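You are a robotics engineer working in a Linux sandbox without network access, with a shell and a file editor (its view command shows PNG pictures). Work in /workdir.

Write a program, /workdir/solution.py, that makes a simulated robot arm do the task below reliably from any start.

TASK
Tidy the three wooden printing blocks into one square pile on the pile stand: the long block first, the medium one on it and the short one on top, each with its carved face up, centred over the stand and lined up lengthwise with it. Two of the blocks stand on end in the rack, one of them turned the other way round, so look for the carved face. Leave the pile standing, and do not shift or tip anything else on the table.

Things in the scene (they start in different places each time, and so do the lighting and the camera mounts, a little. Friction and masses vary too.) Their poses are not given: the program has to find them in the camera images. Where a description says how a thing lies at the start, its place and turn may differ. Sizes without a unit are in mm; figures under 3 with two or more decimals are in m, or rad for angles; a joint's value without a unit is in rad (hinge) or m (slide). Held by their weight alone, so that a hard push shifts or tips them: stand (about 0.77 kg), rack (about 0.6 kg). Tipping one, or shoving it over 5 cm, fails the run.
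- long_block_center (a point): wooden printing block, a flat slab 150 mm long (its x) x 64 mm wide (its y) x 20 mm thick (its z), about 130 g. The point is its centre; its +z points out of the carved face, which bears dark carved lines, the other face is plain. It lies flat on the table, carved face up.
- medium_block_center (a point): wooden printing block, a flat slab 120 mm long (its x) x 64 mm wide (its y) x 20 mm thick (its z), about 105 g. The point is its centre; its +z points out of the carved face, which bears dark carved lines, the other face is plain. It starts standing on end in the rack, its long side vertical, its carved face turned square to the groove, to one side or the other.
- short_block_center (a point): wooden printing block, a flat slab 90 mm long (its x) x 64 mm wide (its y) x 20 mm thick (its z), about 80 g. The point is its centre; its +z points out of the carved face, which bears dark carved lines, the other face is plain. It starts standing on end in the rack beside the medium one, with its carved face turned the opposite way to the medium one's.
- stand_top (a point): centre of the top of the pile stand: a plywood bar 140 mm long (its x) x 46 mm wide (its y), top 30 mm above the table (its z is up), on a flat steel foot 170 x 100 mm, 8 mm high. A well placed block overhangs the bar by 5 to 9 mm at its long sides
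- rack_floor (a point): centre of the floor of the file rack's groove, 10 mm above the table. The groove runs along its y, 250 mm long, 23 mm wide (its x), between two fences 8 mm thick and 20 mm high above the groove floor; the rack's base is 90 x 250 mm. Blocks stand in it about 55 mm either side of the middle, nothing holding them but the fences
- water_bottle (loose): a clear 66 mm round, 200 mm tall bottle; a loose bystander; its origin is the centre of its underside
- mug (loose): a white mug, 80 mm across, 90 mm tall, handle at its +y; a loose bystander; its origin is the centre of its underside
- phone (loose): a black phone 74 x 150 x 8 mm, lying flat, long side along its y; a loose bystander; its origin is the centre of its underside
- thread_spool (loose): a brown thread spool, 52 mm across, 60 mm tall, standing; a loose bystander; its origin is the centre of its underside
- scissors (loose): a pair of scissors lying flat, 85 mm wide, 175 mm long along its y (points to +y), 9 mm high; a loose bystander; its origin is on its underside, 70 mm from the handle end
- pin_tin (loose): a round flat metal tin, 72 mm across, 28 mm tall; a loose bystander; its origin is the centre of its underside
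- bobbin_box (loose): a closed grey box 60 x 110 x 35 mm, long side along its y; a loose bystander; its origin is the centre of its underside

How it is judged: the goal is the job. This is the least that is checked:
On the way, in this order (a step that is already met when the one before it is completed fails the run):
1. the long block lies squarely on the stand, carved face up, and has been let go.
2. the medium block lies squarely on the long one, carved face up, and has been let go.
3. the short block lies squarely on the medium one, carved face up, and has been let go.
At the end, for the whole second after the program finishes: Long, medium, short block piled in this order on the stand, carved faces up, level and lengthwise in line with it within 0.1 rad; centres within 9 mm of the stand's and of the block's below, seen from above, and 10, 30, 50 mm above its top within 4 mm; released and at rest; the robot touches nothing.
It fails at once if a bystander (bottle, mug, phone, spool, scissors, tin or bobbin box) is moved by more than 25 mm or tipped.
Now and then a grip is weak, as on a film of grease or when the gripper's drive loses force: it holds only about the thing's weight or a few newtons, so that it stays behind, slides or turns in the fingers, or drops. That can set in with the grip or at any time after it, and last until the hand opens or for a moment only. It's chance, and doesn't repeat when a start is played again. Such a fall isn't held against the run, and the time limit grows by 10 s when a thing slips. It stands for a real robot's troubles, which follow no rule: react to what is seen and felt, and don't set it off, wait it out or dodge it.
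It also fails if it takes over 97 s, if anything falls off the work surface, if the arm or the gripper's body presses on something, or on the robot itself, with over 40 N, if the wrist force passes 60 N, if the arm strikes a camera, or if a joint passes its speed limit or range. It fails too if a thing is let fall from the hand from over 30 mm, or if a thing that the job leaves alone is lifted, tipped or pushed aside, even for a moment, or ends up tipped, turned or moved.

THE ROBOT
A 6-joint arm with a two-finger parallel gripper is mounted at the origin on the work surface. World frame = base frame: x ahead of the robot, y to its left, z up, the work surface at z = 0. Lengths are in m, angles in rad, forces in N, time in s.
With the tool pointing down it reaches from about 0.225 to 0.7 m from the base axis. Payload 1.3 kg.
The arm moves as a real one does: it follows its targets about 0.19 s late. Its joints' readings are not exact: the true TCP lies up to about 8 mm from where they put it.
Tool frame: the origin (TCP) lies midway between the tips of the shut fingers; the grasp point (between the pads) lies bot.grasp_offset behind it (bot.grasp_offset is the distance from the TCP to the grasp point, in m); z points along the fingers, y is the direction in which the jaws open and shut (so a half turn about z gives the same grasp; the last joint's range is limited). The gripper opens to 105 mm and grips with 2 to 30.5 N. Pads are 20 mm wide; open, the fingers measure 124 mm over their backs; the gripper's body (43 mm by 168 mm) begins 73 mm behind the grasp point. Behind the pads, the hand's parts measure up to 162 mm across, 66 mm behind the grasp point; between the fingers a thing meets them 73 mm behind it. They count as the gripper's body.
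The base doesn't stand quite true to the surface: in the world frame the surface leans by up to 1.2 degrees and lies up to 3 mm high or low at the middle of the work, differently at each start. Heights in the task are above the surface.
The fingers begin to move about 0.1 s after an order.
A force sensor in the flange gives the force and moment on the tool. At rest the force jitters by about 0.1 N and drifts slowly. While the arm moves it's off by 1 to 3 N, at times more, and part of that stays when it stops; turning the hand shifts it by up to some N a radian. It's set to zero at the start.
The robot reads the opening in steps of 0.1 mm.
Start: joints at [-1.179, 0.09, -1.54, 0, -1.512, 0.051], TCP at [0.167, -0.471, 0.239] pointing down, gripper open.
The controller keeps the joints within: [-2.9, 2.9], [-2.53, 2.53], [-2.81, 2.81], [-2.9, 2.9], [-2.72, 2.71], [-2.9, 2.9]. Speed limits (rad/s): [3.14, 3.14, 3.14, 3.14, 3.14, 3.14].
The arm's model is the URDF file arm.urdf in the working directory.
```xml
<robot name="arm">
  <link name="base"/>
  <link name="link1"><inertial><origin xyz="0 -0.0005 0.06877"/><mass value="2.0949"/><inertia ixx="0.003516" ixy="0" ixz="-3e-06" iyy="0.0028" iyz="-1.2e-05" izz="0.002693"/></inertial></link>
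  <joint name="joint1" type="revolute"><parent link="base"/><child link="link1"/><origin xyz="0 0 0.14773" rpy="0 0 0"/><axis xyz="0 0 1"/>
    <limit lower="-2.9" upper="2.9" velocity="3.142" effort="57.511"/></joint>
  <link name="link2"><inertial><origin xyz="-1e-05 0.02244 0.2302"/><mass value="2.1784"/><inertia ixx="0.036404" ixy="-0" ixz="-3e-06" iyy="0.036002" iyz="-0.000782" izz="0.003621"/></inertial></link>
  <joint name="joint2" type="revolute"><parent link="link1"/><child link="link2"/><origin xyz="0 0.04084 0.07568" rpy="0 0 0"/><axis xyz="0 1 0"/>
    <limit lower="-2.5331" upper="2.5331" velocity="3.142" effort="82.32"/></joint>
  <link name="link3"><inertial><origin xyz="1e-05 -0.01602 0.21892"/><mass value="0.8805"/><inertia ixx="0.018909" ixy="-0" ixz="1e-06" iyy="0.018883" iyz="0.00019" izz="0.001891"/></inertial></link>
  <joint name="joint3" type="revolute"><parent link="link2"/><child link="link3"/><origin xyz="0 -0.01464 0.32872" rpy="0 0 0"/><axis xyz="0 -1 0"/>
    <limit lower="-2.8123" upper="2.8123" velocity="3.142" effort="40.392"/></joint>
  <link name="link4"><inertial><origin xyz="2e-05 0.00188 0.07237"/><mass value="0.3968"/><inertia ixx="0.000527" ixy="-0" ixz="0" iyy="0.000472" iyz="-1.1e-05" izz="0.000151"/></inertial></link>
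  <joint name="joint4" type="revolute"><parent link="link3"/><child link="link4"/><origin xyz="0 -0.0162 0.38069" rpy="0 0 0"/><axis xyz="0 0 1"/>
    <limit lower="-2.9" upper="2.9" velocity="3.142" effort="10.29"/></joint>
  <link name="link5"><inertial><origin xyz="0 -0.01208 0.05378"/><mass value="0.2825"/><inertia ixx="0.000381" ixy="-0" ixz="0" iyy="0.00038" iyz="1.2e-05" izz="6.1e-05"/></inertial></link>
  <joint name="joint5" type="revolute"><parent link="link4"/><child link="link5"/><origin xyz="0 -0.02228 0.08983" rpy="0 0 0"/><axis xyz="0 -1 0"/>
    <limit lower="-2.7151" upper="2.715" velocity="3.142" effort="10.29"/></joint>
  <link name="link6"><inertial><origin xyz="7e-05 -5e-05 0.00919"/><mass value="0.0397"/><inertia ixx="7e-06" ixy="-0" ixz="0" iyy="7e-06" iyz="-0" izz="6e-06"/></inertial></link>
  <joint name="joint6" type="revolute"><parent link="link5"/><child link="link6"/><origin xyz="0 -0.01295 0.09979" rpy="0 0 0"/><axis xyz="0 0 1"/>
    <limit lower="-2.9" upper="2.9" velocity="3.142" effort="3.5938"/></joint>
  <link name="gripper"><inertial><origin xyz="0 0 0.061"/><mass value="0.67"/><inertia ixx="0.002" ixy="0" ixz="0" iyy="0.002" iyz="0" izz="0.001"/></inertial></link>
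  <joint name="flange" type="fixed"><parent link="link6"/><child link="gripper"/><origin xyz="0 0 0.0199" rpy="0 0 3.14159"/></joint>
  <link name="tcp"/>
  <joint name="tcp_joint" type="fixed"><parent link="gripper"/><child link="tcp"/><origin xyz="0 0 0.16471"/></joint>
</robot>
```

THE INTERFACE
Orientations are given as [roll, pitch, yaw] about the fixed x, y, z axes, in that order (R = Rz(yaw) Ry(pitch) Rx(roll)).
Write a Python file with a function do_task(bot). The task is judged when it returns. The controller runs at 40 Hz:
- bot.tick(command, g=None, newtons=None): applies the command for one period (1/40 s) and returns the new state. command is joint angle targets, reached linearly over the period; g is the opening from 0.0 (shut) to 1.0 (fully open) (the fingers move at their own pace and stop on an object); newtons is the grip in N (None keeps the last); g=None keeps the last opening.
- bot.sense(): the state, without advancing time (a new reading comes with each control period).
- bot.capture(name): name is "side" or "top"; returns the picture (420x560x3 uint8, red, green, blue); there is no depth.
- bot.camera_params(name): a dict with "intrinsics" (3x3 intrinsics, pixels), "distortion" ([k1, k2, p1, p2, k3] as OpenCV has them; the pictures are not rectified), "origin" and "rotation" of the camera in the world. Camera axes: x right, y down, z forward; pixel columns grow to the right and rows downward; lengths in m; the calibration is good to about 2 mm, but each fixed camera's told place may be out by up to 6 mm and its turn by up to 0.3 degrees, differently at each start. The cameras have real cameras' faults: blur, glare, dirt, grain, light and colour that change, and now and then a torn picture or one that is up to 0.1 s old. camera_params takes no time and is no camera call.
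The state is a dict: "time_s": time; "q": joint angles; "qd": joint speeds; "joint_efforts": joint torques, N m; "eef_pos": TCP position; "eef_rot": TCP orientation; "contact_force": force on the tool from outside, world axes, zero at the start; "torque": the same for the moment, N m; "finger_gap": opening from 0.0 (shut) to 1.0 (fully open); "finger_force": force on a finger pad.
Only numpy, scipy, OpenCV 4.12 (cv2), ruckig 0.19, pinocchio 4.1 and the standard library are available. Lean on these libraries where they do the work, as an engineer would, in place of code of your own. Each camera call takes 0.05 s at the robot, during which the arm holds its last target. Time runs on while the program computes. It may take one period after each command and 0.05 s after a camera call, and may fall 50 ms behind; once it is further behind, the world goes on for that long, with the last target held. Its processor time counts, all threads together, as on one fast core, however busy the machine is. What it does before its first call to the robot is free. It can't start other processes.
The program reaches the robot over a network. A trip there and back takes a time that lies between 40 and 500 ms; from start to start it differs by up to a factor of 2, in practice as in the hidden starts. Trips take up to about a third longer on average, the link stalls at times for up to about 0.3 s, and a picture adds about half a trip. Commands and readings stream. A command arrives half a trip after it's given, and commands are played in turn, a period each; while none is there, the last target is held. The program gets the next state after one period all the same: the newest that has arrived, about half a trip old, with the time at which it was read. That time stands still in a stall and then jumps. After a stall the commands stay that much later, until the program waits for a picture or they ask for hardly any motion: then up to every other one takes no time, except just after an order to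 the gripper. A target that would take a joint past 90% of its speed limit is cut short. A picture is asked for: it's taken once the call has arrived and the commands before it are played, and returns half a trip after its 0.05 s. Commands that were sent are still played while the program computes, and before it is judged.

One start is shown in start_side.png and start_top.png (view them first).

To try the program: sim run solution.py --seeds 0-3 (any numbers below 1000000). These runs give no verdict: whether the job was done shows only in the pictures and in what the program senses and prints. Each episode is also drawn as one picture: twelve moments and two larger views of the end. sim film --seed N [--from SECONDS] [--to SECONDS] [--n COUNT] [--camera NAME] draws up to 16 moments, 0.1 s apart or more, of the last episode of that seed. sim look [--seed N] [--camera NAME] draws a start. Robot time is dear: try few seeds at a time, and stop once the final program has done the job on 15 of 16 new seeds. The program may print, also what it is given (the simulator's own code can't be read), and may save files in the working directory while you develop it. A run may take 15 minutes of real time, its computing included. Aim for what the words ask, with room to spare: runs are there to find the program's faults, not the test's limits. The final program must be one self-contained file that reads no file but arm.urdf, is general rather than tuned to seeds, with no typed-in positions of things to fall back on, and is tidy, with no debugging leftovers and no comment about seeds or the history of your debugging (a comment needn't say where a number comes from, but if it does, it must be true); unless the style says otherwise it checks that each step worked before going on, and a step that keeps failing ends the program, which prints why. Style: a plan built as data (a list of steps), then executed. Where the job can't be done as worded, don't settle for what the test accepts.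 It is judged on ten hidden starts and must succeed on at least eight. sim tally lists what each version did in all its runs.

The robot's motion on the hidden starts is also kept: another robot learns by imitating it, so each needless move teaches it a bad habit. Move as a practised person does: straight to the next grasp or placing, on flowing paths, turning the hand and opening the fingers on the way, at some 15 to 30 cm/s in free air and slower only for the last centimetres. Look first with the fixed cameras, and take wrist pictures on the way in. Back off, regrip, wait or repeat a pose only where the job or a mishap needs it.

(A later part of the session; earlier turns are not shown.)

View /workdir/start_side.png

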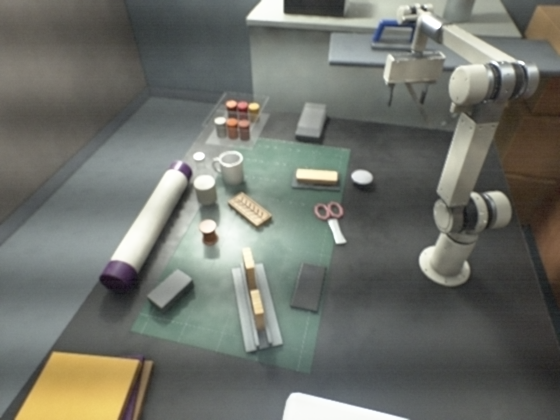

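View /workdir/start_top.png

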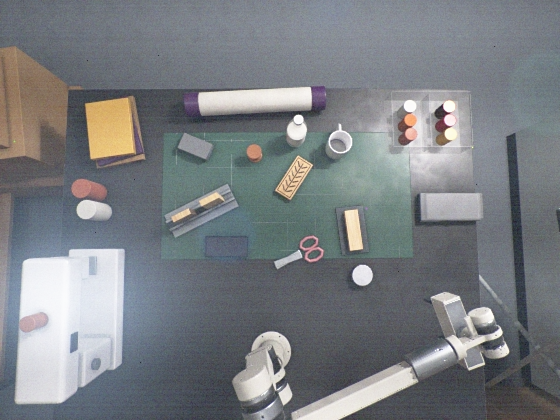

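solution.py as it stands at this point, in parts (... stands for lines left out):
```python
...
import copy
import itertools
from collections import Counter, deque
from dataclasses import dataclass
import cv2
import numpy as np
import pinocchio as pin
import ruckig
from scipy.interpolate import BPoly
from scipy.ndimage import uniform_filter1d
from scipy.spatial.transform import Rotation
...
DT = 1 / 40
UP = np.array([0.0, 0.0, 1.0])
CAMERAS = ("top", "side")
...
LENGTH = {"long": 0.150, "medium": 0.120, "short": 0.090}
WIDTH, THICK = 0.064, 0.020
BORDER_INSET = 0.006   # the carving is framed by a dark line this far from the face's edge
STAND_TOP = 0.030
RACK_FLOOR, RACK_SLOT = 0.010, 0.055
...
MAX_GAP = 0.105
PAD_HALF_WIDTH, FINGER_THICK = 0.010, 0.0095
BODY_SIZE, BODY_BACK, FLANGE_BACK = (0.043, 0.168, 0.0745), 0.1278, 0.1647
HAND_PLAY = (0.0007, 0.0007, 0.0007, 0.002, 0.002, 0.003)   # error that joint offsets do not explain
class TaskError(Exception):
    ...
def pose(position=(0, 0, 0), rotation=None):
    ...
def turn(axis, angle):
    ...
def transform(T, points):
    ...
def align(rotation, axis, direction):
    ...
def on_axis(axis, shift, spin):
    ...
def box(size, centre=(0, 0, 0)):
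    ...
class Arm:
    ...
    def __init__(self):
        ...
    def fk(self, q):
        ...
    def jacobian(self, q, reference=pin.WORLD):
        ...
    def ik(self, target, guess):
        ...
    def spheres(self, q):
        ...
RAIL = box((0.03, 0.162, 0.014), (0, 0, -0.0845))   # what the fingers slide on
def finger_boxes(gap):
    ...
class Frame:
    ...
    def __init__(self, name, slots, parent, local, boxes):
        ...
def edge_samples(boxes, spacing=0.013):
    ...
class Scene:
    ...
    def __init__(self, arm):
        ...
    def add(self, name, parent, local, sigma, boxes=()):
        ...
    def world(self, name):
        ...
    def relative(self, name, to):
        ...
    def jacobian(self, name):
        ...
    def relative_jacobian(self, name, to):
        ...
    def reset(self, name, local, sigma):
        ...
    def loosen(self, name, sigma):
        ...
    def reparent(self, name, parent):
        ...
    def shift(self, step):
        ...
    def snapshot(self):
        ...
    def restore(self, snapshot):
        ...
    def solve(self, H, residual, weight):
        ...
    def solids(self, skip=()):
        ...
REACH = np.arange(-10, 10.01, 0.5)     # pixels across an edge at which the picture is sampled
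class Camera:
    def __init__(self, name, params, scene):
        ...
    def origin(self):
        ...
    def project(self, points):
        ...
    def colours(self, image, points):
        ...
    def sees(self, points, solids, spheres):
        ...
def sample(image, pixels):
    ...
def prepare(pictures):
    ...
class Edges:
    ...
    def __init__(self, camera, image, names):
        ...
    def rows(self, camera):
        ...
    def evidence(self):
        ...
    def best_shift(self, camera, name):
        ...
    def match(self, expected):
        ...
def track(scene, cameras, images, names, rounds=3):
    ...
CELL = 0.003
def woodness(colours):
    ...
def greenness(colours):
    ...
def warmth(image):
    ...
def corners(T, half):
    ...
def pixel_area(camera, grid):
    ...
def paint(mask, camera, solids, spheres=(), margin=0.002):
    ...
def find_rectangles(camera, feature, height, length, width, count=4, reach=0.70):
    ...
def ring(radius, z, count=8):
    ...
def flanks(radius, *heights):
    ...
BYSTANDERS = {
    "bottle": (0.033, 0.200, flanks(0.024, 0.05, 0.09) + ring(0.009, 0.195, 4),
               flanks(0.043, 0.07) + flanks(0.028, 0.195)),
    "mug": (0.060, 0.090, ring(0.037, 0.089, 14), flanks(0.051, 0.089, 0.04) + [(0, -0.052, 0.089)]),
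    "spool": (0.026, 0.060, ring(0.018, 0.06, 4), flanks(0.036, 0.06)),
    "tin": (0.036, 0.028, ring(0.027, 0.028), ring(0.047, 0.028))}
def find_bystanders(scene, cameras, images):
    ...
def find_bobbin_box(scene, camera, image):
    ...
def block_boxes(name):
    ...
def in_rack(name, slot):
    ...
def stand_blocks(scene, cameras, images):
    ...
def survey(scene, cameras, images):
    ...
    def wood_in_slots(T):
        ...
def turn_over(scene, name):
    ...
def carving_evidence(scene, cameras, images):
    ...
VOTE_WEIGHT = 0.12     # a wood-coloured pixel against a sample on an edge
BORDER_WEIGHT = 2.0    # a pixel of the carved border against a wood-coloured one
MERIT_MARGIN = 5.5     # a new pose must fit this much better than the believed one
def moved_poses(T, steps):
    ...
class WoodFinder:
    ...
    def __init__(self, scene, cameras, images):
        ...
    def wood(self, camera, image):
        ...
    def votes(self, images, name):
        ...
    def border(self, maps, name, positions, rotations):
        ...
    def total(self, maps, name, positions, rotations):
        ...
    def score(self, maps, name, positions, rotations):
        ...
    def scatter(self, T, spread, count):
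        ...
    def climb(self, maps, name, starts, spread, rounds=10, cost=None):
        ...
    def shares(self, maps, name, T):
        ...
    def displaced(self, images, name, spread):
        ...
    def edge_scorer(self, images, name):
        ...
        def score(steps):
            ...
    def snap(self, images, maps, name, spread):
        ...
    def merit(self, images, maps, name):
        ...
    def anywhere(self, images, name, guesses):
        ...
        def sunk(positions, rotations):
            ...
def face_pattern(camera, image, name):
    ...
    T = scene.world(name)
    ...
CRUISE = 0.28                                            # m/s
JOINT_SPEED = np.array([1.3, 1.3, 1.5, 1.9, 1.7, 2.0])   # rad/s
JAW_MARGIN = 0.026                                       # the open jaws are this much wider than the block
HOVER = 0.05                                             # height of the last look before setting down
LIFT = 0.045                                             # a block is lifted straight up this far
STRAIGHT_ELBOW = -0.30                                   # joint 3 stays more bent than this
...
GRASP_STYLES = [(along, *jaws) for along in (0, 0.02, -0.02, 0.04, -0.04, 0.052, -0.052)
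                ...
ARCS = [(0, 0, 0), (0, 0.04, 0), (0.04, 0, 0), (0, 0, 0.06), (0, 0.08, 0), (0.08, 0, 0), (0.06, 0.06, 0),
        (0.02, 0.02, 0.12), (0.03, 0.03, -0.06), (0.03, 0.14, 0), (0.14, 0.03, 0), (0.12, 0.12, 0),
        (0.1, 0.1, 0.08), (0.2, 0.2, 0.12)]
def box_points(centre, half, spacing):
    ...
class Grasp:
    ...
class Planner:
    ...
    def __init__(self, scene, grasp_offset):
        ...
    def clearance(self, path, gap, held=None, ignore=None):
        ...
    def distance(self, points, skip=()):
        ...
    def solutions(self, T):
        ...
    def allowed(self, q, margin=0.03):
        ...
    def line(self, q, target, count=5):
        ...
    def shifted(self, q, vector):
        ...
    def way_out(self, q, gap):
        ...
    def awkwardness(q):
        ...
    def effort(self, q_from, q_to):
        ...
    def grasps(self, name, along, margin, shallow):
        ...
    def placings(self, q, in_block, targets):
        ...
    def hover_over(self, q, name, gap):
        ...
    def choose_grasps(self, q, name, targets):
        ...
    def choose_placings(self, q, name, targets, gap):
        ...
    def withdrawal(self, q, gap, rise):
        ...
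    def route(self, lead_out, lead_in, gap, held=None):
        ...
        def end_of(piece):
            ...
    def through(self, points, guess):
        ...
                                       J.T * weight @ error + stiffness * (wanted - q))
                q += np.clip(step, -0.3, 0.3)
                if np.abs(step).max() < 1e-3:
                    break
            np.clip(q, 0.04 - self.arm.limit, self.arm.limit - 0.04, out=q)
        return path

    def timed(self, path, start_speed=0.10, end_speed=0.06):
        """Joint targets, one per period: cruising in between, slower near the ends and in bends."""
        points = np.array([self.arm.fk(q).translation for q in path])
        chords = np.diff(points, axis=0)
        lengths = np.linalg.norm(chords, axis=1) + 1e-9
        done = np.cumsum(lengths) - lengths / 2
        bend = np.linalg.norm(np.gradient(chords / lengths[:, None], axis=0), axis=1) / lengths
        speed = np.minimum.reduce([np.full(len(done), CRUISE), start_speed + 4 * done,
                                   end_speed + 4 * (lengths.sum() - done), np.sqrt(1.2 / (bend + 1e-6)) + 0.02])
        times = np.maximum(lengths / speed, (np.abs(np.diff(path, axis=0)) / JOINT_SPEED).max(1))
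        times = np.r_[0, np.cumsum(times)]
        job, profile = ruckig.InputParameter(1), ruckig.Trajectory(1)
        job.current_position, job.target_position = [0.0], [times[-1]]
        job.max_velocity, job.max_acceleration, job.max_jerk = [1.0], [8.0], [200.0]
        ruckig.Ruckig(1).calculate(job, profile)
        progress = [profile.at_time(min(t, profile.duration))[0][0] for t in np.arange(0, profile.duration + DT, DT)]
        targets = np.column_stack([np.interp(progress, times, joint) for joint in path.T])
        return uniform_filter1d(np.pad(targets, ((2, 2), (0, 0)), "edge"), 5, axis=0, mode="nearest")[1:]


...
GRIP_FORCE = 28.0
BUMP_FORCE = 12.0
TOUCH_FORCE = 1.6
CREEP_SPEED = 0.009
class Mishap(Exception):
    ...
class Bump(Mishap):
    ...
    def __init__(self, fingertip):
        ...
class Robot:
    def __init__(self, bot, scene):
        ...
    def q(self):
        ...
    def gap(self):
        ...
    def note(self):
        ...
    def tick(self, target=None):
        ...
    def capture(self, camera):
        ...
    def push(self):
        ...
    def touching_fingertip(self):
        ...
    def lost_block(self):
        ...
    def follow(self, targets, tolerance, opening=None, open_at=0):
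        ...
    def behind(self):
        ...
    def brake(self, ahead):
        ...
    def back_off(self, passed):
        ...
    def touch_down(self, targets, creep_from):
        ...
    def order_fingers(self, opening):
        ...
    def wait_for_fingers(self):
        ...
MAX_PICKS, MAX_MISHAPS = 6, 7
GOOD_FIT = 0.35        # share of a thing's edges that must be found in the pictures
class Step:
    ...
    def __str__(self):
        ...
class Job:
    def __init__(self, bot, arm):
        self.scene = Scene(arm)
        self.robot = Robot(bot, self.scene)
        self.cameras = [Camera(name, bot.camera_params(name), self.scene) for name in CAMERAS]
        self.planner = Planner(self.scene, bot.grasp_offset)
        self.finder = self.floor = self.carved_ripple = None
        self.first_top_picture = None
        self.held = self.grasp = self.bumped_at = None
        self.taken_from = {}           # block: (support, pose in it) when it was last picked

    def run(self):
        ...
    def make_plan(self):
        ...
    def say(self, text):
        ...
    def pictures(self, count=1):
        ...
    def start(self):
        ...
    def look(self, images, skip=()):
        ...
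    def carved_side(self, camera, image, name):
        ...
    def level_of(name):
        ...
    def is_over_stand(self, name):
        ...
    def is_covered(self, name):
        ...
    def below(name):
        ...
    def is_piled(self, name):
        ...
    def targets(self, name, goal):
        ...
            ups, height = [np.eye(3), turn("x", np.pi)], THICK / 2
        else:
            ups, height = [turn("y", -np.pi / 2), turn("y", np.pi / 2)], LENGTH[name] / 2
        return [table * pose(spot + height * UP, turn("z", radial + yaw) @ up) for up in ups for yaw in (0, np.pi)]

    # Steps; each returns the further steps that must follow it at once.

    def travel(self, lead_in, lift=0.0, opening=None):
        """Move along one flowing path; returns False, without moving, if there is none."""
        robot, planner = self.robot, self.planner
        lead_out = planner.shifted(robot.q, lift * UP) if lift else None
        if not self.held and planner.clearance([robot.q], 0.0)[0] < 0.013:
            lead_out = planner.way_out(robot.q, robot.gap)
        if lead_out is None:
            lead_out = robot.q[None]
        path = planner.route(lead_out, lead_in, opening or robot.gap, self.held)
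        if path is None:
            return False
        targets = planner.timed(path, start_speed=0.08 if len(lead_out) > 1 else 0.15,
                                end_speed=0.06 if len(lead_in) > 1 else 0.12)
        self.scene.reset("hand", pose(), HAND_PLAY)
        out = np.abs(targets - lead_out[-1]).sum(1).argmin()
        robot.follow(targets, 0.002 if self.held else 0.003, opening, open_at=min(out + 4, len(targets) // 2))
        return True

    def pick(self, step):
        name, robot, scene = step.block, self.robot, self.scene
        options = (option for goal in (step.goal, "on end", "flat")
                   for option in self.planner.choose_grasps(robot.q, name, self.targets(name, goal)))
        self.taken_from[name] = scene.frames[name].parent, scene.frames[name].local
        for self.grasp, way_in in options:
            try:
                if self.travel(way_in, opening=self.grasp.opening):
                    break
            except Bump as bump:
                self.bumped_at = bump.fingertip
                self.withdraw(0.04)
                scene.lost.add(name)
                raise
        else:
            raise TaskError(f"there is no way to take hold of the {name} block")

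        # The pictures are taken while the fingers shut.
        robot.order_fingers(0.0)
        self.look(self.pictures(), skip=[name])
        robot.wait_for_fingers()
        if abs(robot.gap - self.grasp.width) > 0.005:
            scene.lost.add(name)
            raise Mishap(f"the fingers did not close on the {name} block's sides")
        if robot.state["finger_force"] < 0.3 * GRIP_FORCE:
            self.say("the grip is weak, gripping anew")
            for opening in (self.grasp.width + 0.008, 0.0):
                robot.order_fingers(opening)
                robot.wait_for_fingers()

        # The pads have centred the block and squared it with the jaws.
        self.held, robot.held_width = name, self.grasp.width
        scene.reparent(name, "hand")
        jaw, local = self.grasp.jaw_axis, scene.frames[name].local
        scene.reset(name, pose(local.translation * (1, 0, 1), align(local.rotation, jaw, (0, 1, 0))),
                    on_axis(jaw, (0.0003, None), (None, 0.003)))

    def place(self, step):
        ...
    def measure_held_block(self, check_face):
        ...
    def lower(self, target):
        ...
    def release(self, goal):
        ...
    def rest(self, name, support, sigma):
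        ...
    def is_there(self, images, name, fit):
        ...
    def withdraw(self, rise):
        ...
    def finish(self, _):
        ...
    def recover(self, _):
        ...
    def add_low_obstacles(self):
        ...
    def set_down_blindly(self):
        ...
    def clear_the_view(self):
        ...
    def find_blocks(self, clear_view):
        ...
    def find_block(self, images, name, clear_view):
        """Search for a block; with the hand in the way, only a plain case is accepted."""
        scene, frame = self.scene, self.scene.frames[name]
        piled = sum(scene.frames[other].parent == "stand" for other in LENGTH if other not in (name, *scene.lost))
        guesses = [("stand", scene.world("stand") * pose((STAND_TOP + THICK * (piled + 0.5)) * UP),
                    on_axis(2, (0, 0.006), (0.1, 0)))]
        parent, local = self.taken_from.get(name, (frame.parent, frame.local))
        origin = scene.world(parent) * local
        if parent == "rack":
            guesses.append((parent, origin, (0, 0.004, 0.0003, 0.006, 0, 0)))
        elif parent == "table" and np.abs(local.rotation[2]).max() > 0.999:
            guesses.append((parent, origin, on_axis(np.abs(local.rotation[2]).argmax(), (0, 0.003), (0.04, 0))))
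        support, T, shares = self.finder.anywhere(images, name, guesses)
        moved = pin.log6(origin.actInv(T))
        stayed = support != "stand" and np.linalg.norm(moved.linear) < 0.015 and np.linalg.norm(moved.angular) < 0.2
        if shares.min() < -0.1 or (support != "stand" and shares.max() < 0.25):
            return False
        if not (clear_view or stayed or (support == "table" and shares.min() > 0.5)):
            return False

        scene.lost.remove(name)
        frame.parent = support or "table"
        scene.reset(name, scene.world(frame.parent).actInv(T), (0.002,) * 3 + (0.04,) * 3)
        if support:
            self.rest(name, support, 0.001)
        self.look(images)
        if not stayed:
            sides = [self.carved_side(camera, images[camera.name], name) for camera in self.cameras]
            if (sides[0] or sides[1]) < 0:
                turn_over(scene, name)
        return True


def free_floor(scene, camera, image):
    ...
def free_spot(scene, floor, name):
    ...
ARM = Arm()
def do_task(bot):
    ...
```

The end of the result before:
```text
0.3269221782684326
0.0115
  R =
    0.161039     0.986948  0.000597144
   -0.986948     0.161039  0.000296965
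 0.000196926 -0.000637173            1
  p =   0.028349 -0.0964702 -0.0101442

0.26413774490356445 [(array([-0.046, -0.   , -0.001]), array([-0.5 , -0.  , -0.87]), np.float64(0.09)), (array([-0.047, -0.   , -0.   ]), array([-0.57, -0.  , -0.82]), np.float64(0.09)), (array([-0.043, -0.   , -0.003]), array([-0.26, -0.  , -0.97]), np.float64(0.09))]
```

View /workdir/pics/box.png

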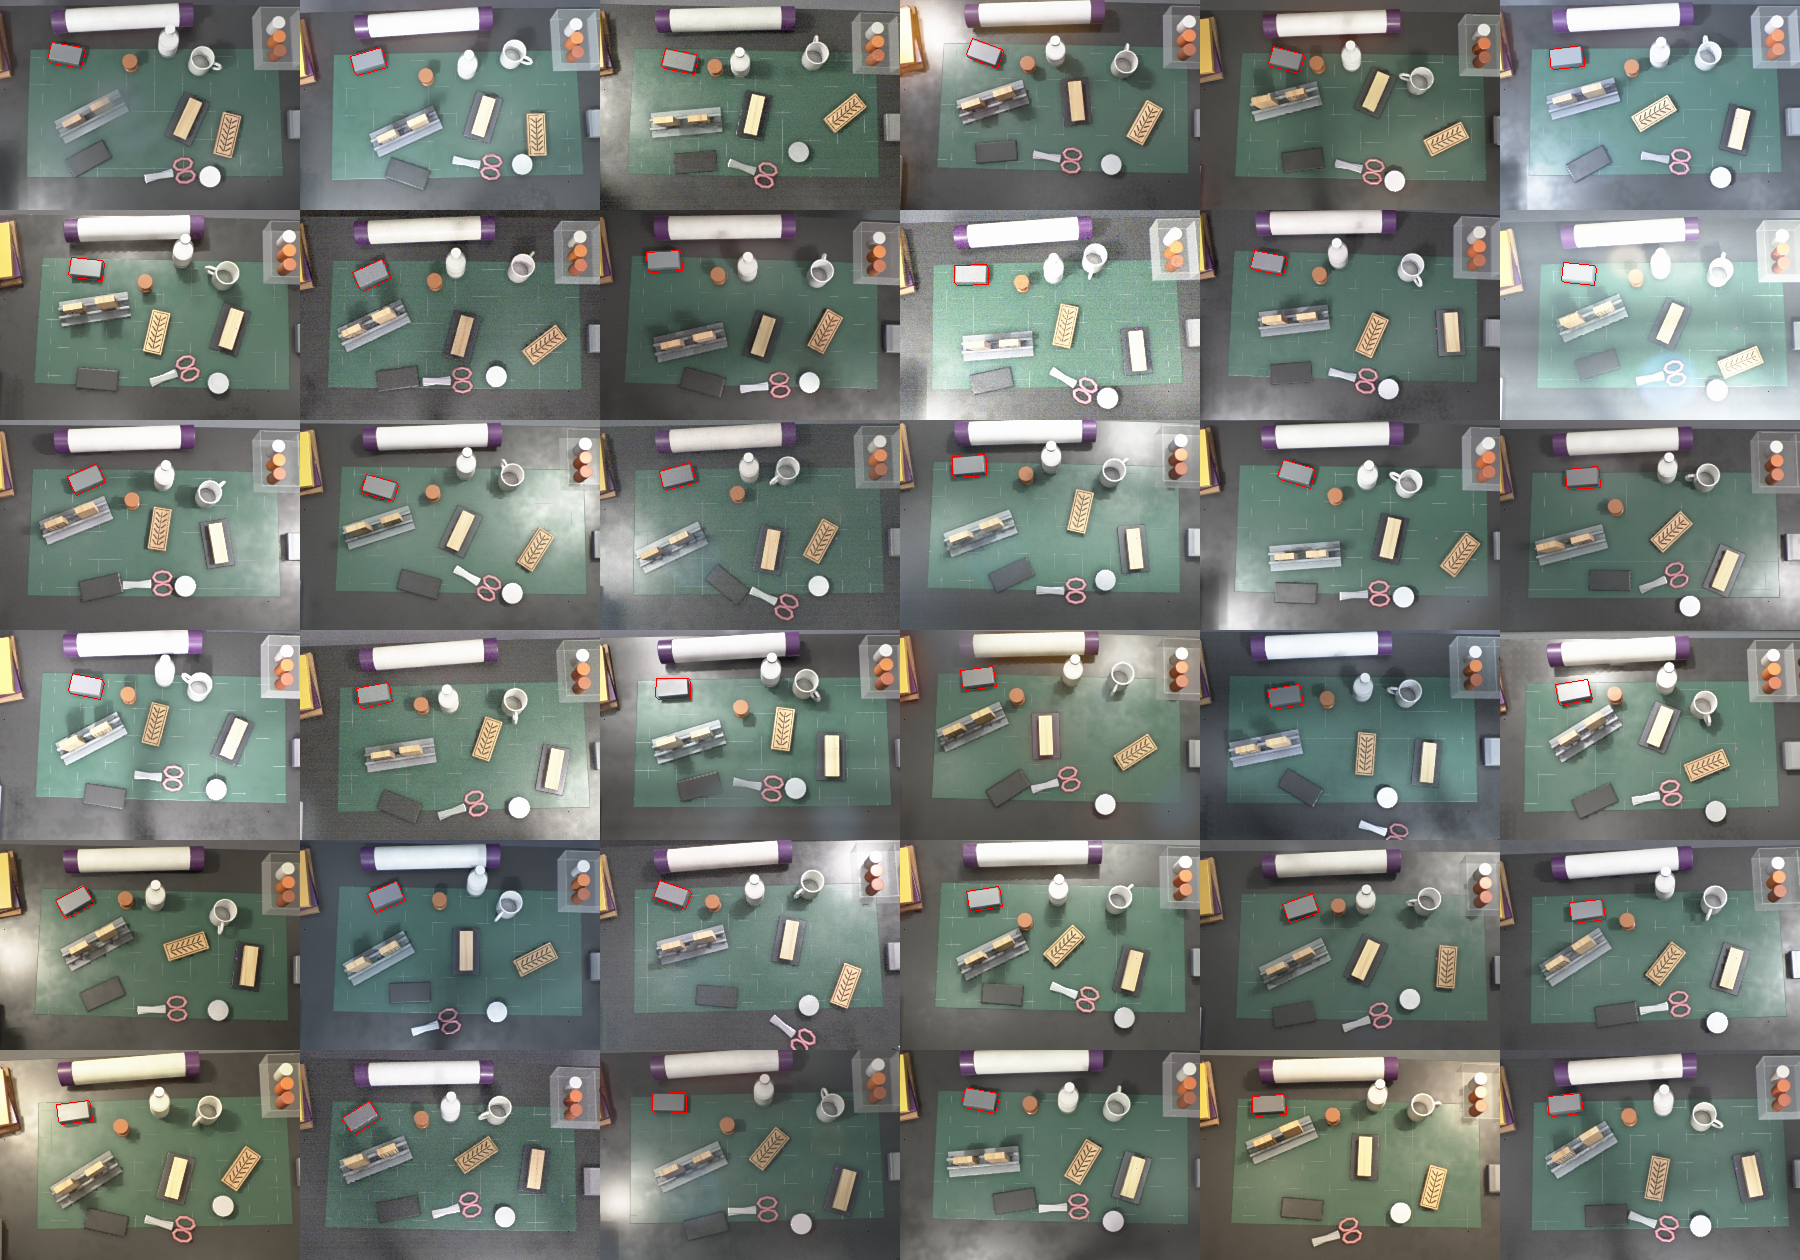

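```bash
cd /workdir; (cat solution.py src/z_dev.py hook.py f1.py; echo "FB='medium';FT=37") > dev.py; sim run dev.py --seeds 41 2>&1 | tee -a all.log
```

```text
seed 41: stopped at 21.87 s: the force at the wrist passed 60 N (21.87 s, 2.27 s of it while the program computed)
  peaks (forces smoothed over 0.04 s; joint_speed as a share of its limit): {'wrist_N': 60.14, 'joint_speed': 0.54}
  printed:
    [  1.1 s] pick the long block (pile)
    [  4.5 s] place the long block (pile)
    [  9.5 s] pick the medium block (pile)
    [ 12.9 s] place the medium block (pile)
    INJECT drop medium 37 [0.571 0.193 0.165] [0.99 0.04 0.14]
    [ 15.0 s] the block has left the fingers
    [ 15.0 s] recover
    [ 18.4 s] pick the medium block (pile)
seed 41 drawn, picture: /workdir/pics/film_67_41.png
1 run
```

```bash
cd /workdir; sim film --seed 41 --from 20.6 --to 21.9 --n 8 --camera side; sim film --seed 41 --from 14 --to 21.9 --n 8 --camera top; ls -t runs | head -2
```

View /workdir/pics/film_67_41.png

```text
picture: /workdir/pics/part_0_41.png
picture: /workdir/pics/part_1_41.png
r_220390341.pkl
r_220389978.pkl
```

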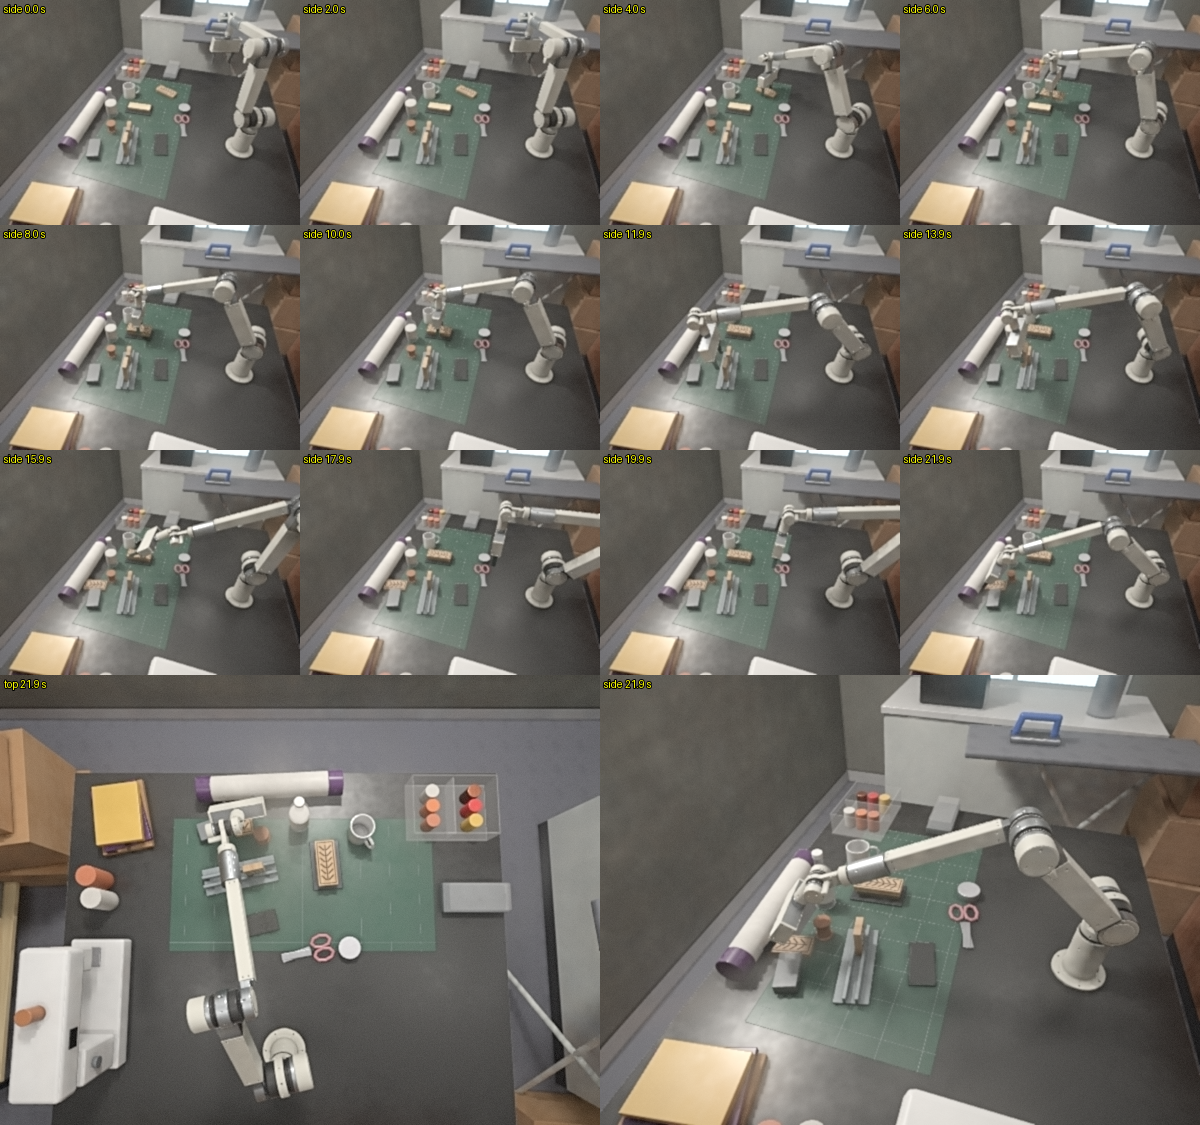

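View /workdir/pics/part_0_41.png

View /workdir/pics/part_1_41.png

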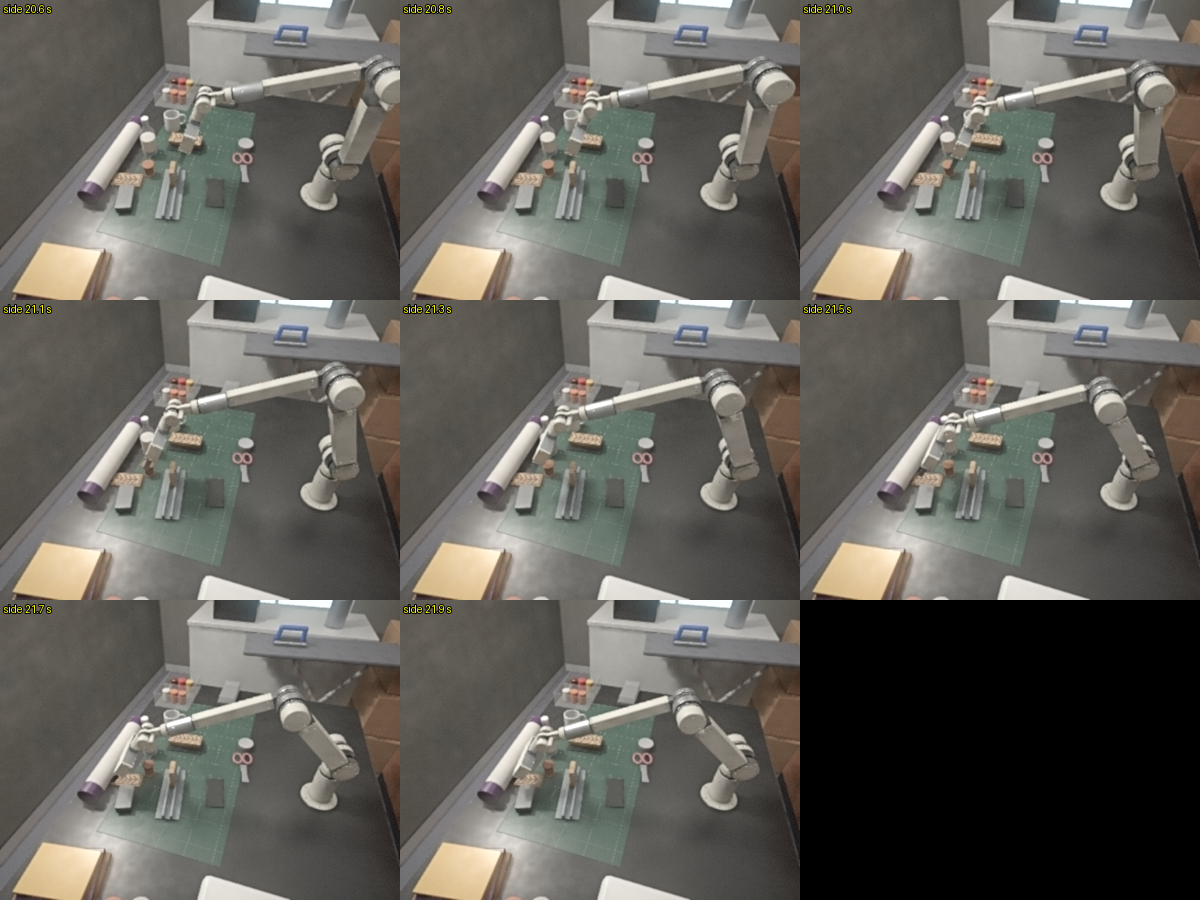

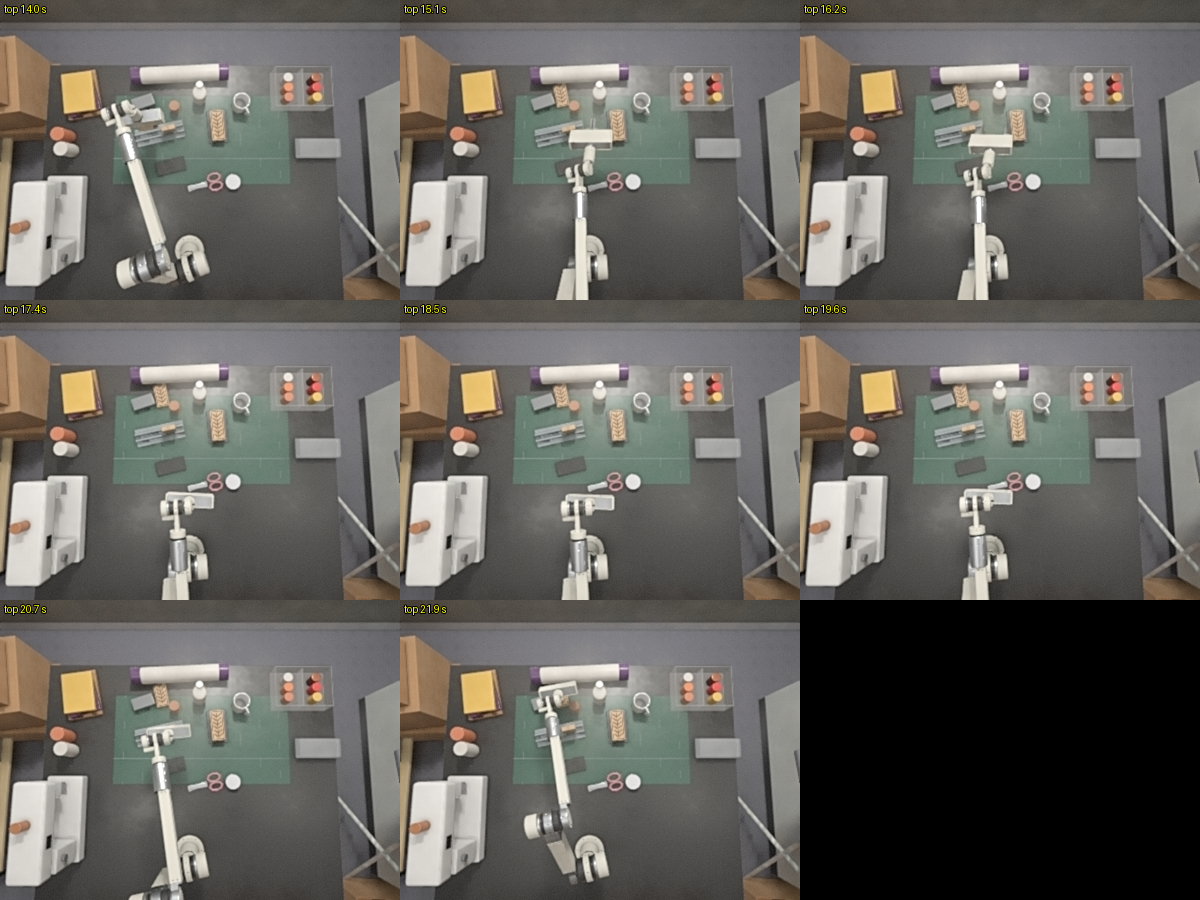

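```bash
cd /workdir; python - <<'E'
s=open('solution.py').read()
def sub(a,b):
    global s
    assert s.count(a)==1,(s.count(a),a)
    s=s.replace(a,b)
sub('''    def timed(self, path, start_speed=0.10, end_speed=0.06):
        """Joint targets, one per period: cruising in between, slower near the ends and in bends."""
''','''    def timed(self, path, start_speed, end_speed, slow_length=0.0):
        """Joint targets, one per period: cruising in between, slower near the ends and in bends.

        The last slow_length of the path is all taken at end_speed.
        """
''')
sub('''        speed = np.minimum.reduce([np.full(len(done), CRUISE), start_speed + 4 * done,
                                   end_speed + 4 * (lengths.sum() - done), np.sqrt(1.2 / (bend + 1e-6)) + 0.02])
''','''        to_go = np.maximum(lengths.sum() - slow_length - done, 0)
        speed = np.minimum.reduce([np.full(len(done), CRUISE), start_speed + 4 * done,
                                   end_speed + 4 * to_go, np.sqrt(1.2 / (bend + 1e-6)) + 0.02])
''')
sub('''    def travel(self, lead_in, lift=0.0, opening=None):
        """Move along one flowing path; returns False, without moving, if there is none."""
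''','''    def travel(self, lead_in, lift=0.0, opening=None, wary=False):
        """Move along one flowing path; returns False, without moving, if there is none.

        A wary move ends slowly enough to stop at an obstacle that the scene lacks.
        """
''')
sub('''        targets = planner.timed(path, start_speed=0.08 if len(lead_out) > 1 else 0.15,
                                end_speed=0.06 if len(lead_in) > 1 else 0.12)
''','''        ending = (0.04, 0.06) if wary else (0.06 if len(lead_in) > 1 else 0.12, 0.0)
        targets = planner.timed(path, 0.08 if len(lead_out) > 1 else 0.15, *ending)
''')
sub('''self.travel(way_in, opening=self.grasp.opening):''','''self.travel(way_in, opening=self.grasp.opening, wary=name in self.fallen):''')
sub('''        self.taken_from = {}  ''','''        self.fallen = set()
        self.taken_from = {}  ''')
sub('''        if not stayed:
            sides''','''        if not stayed:
            self.fallen.add(name)
            sides''')
open('solution.py','w').write(s)
E
(cat solution.py src/z_dev.py hook.py f1.py; cat <<'E'
FB='medium';FT=37
_f=fault
def fault(spy,g,n):
    if CNT[0]>FT and spy.log and np.linalg.norm(spy.log[-1][2]['contact_force'])>9:
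        s=spy.log[-1][2];print(round(s['time_s'],2),np.round(s['eef_pos'],3),np.round(s['contact_force'],1),np.round(s['torque'],2))
    return _f(spy,g,n)
_p=Job.pick
def pick(self,step):
    T=self.scene.world(step.block);print(T.translation.round(3),T.rotation[2].round(2));return _p(self,step)
Job.pick=pick
E
) > dev.py; sim run dev.py --seeds 41 2>&1 | tee -a all.log
```

```text
seed 41: ran (45.71 s, 4.0 s of it while the program computed)
  peaks (forces smoothed over 0.04 s; joint_speed as a share of its limit): {'wrist_N': 7.29, 'joint_speed': 0.57}
  printed:
    [  1.1 s] pick the long block (pile)
    [ 0.482 -0.363  0.015] [-0.01  0.01  1.  ]
    [  5.0 s] place the long block (pile)
    [  9.9 s] pick the medium block (pile)
    [0.568 0.207 0.068] [ 1.    0.01 -0.  ]
    [ 13.1 s] place the medium block (pile)
    INJECT drop medium 37 [0.571 0.192 0.165] [0.99 0.04 0.14]
    [ 15.2 s] the block has left the fingers
    [ 15.2 s] recover
    [ 15.6 s] pick the medium block (pile)
    [0.706 0.166 0.01 ] [-0.01 -0.01 -1.  ]
    [ 20.2 s] place the medium block (pile)
    [ 26.2 s] pick the medium block (pile)
    [ 0.416 -0.331  0.064] [1.   0.01 0.01]
    [ 29.9 s] place the medium block (pile)
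    [ 34.9 s] pick the short block (pile)
    [0.591 0.101 0.055] [ 1.   -0.01  0.  ]
    [ 37.7 s] place the short block (pile)
    [ 42.4 s] finish
    [ 44.0 s] the pile is complete, centred within 2.9 mm and in line within 0.002 rad
    /workdir/runs/r_220985321.pkl
seed 41 drawn, picture: /workdir/pics/film_68_41.png
1 run
```

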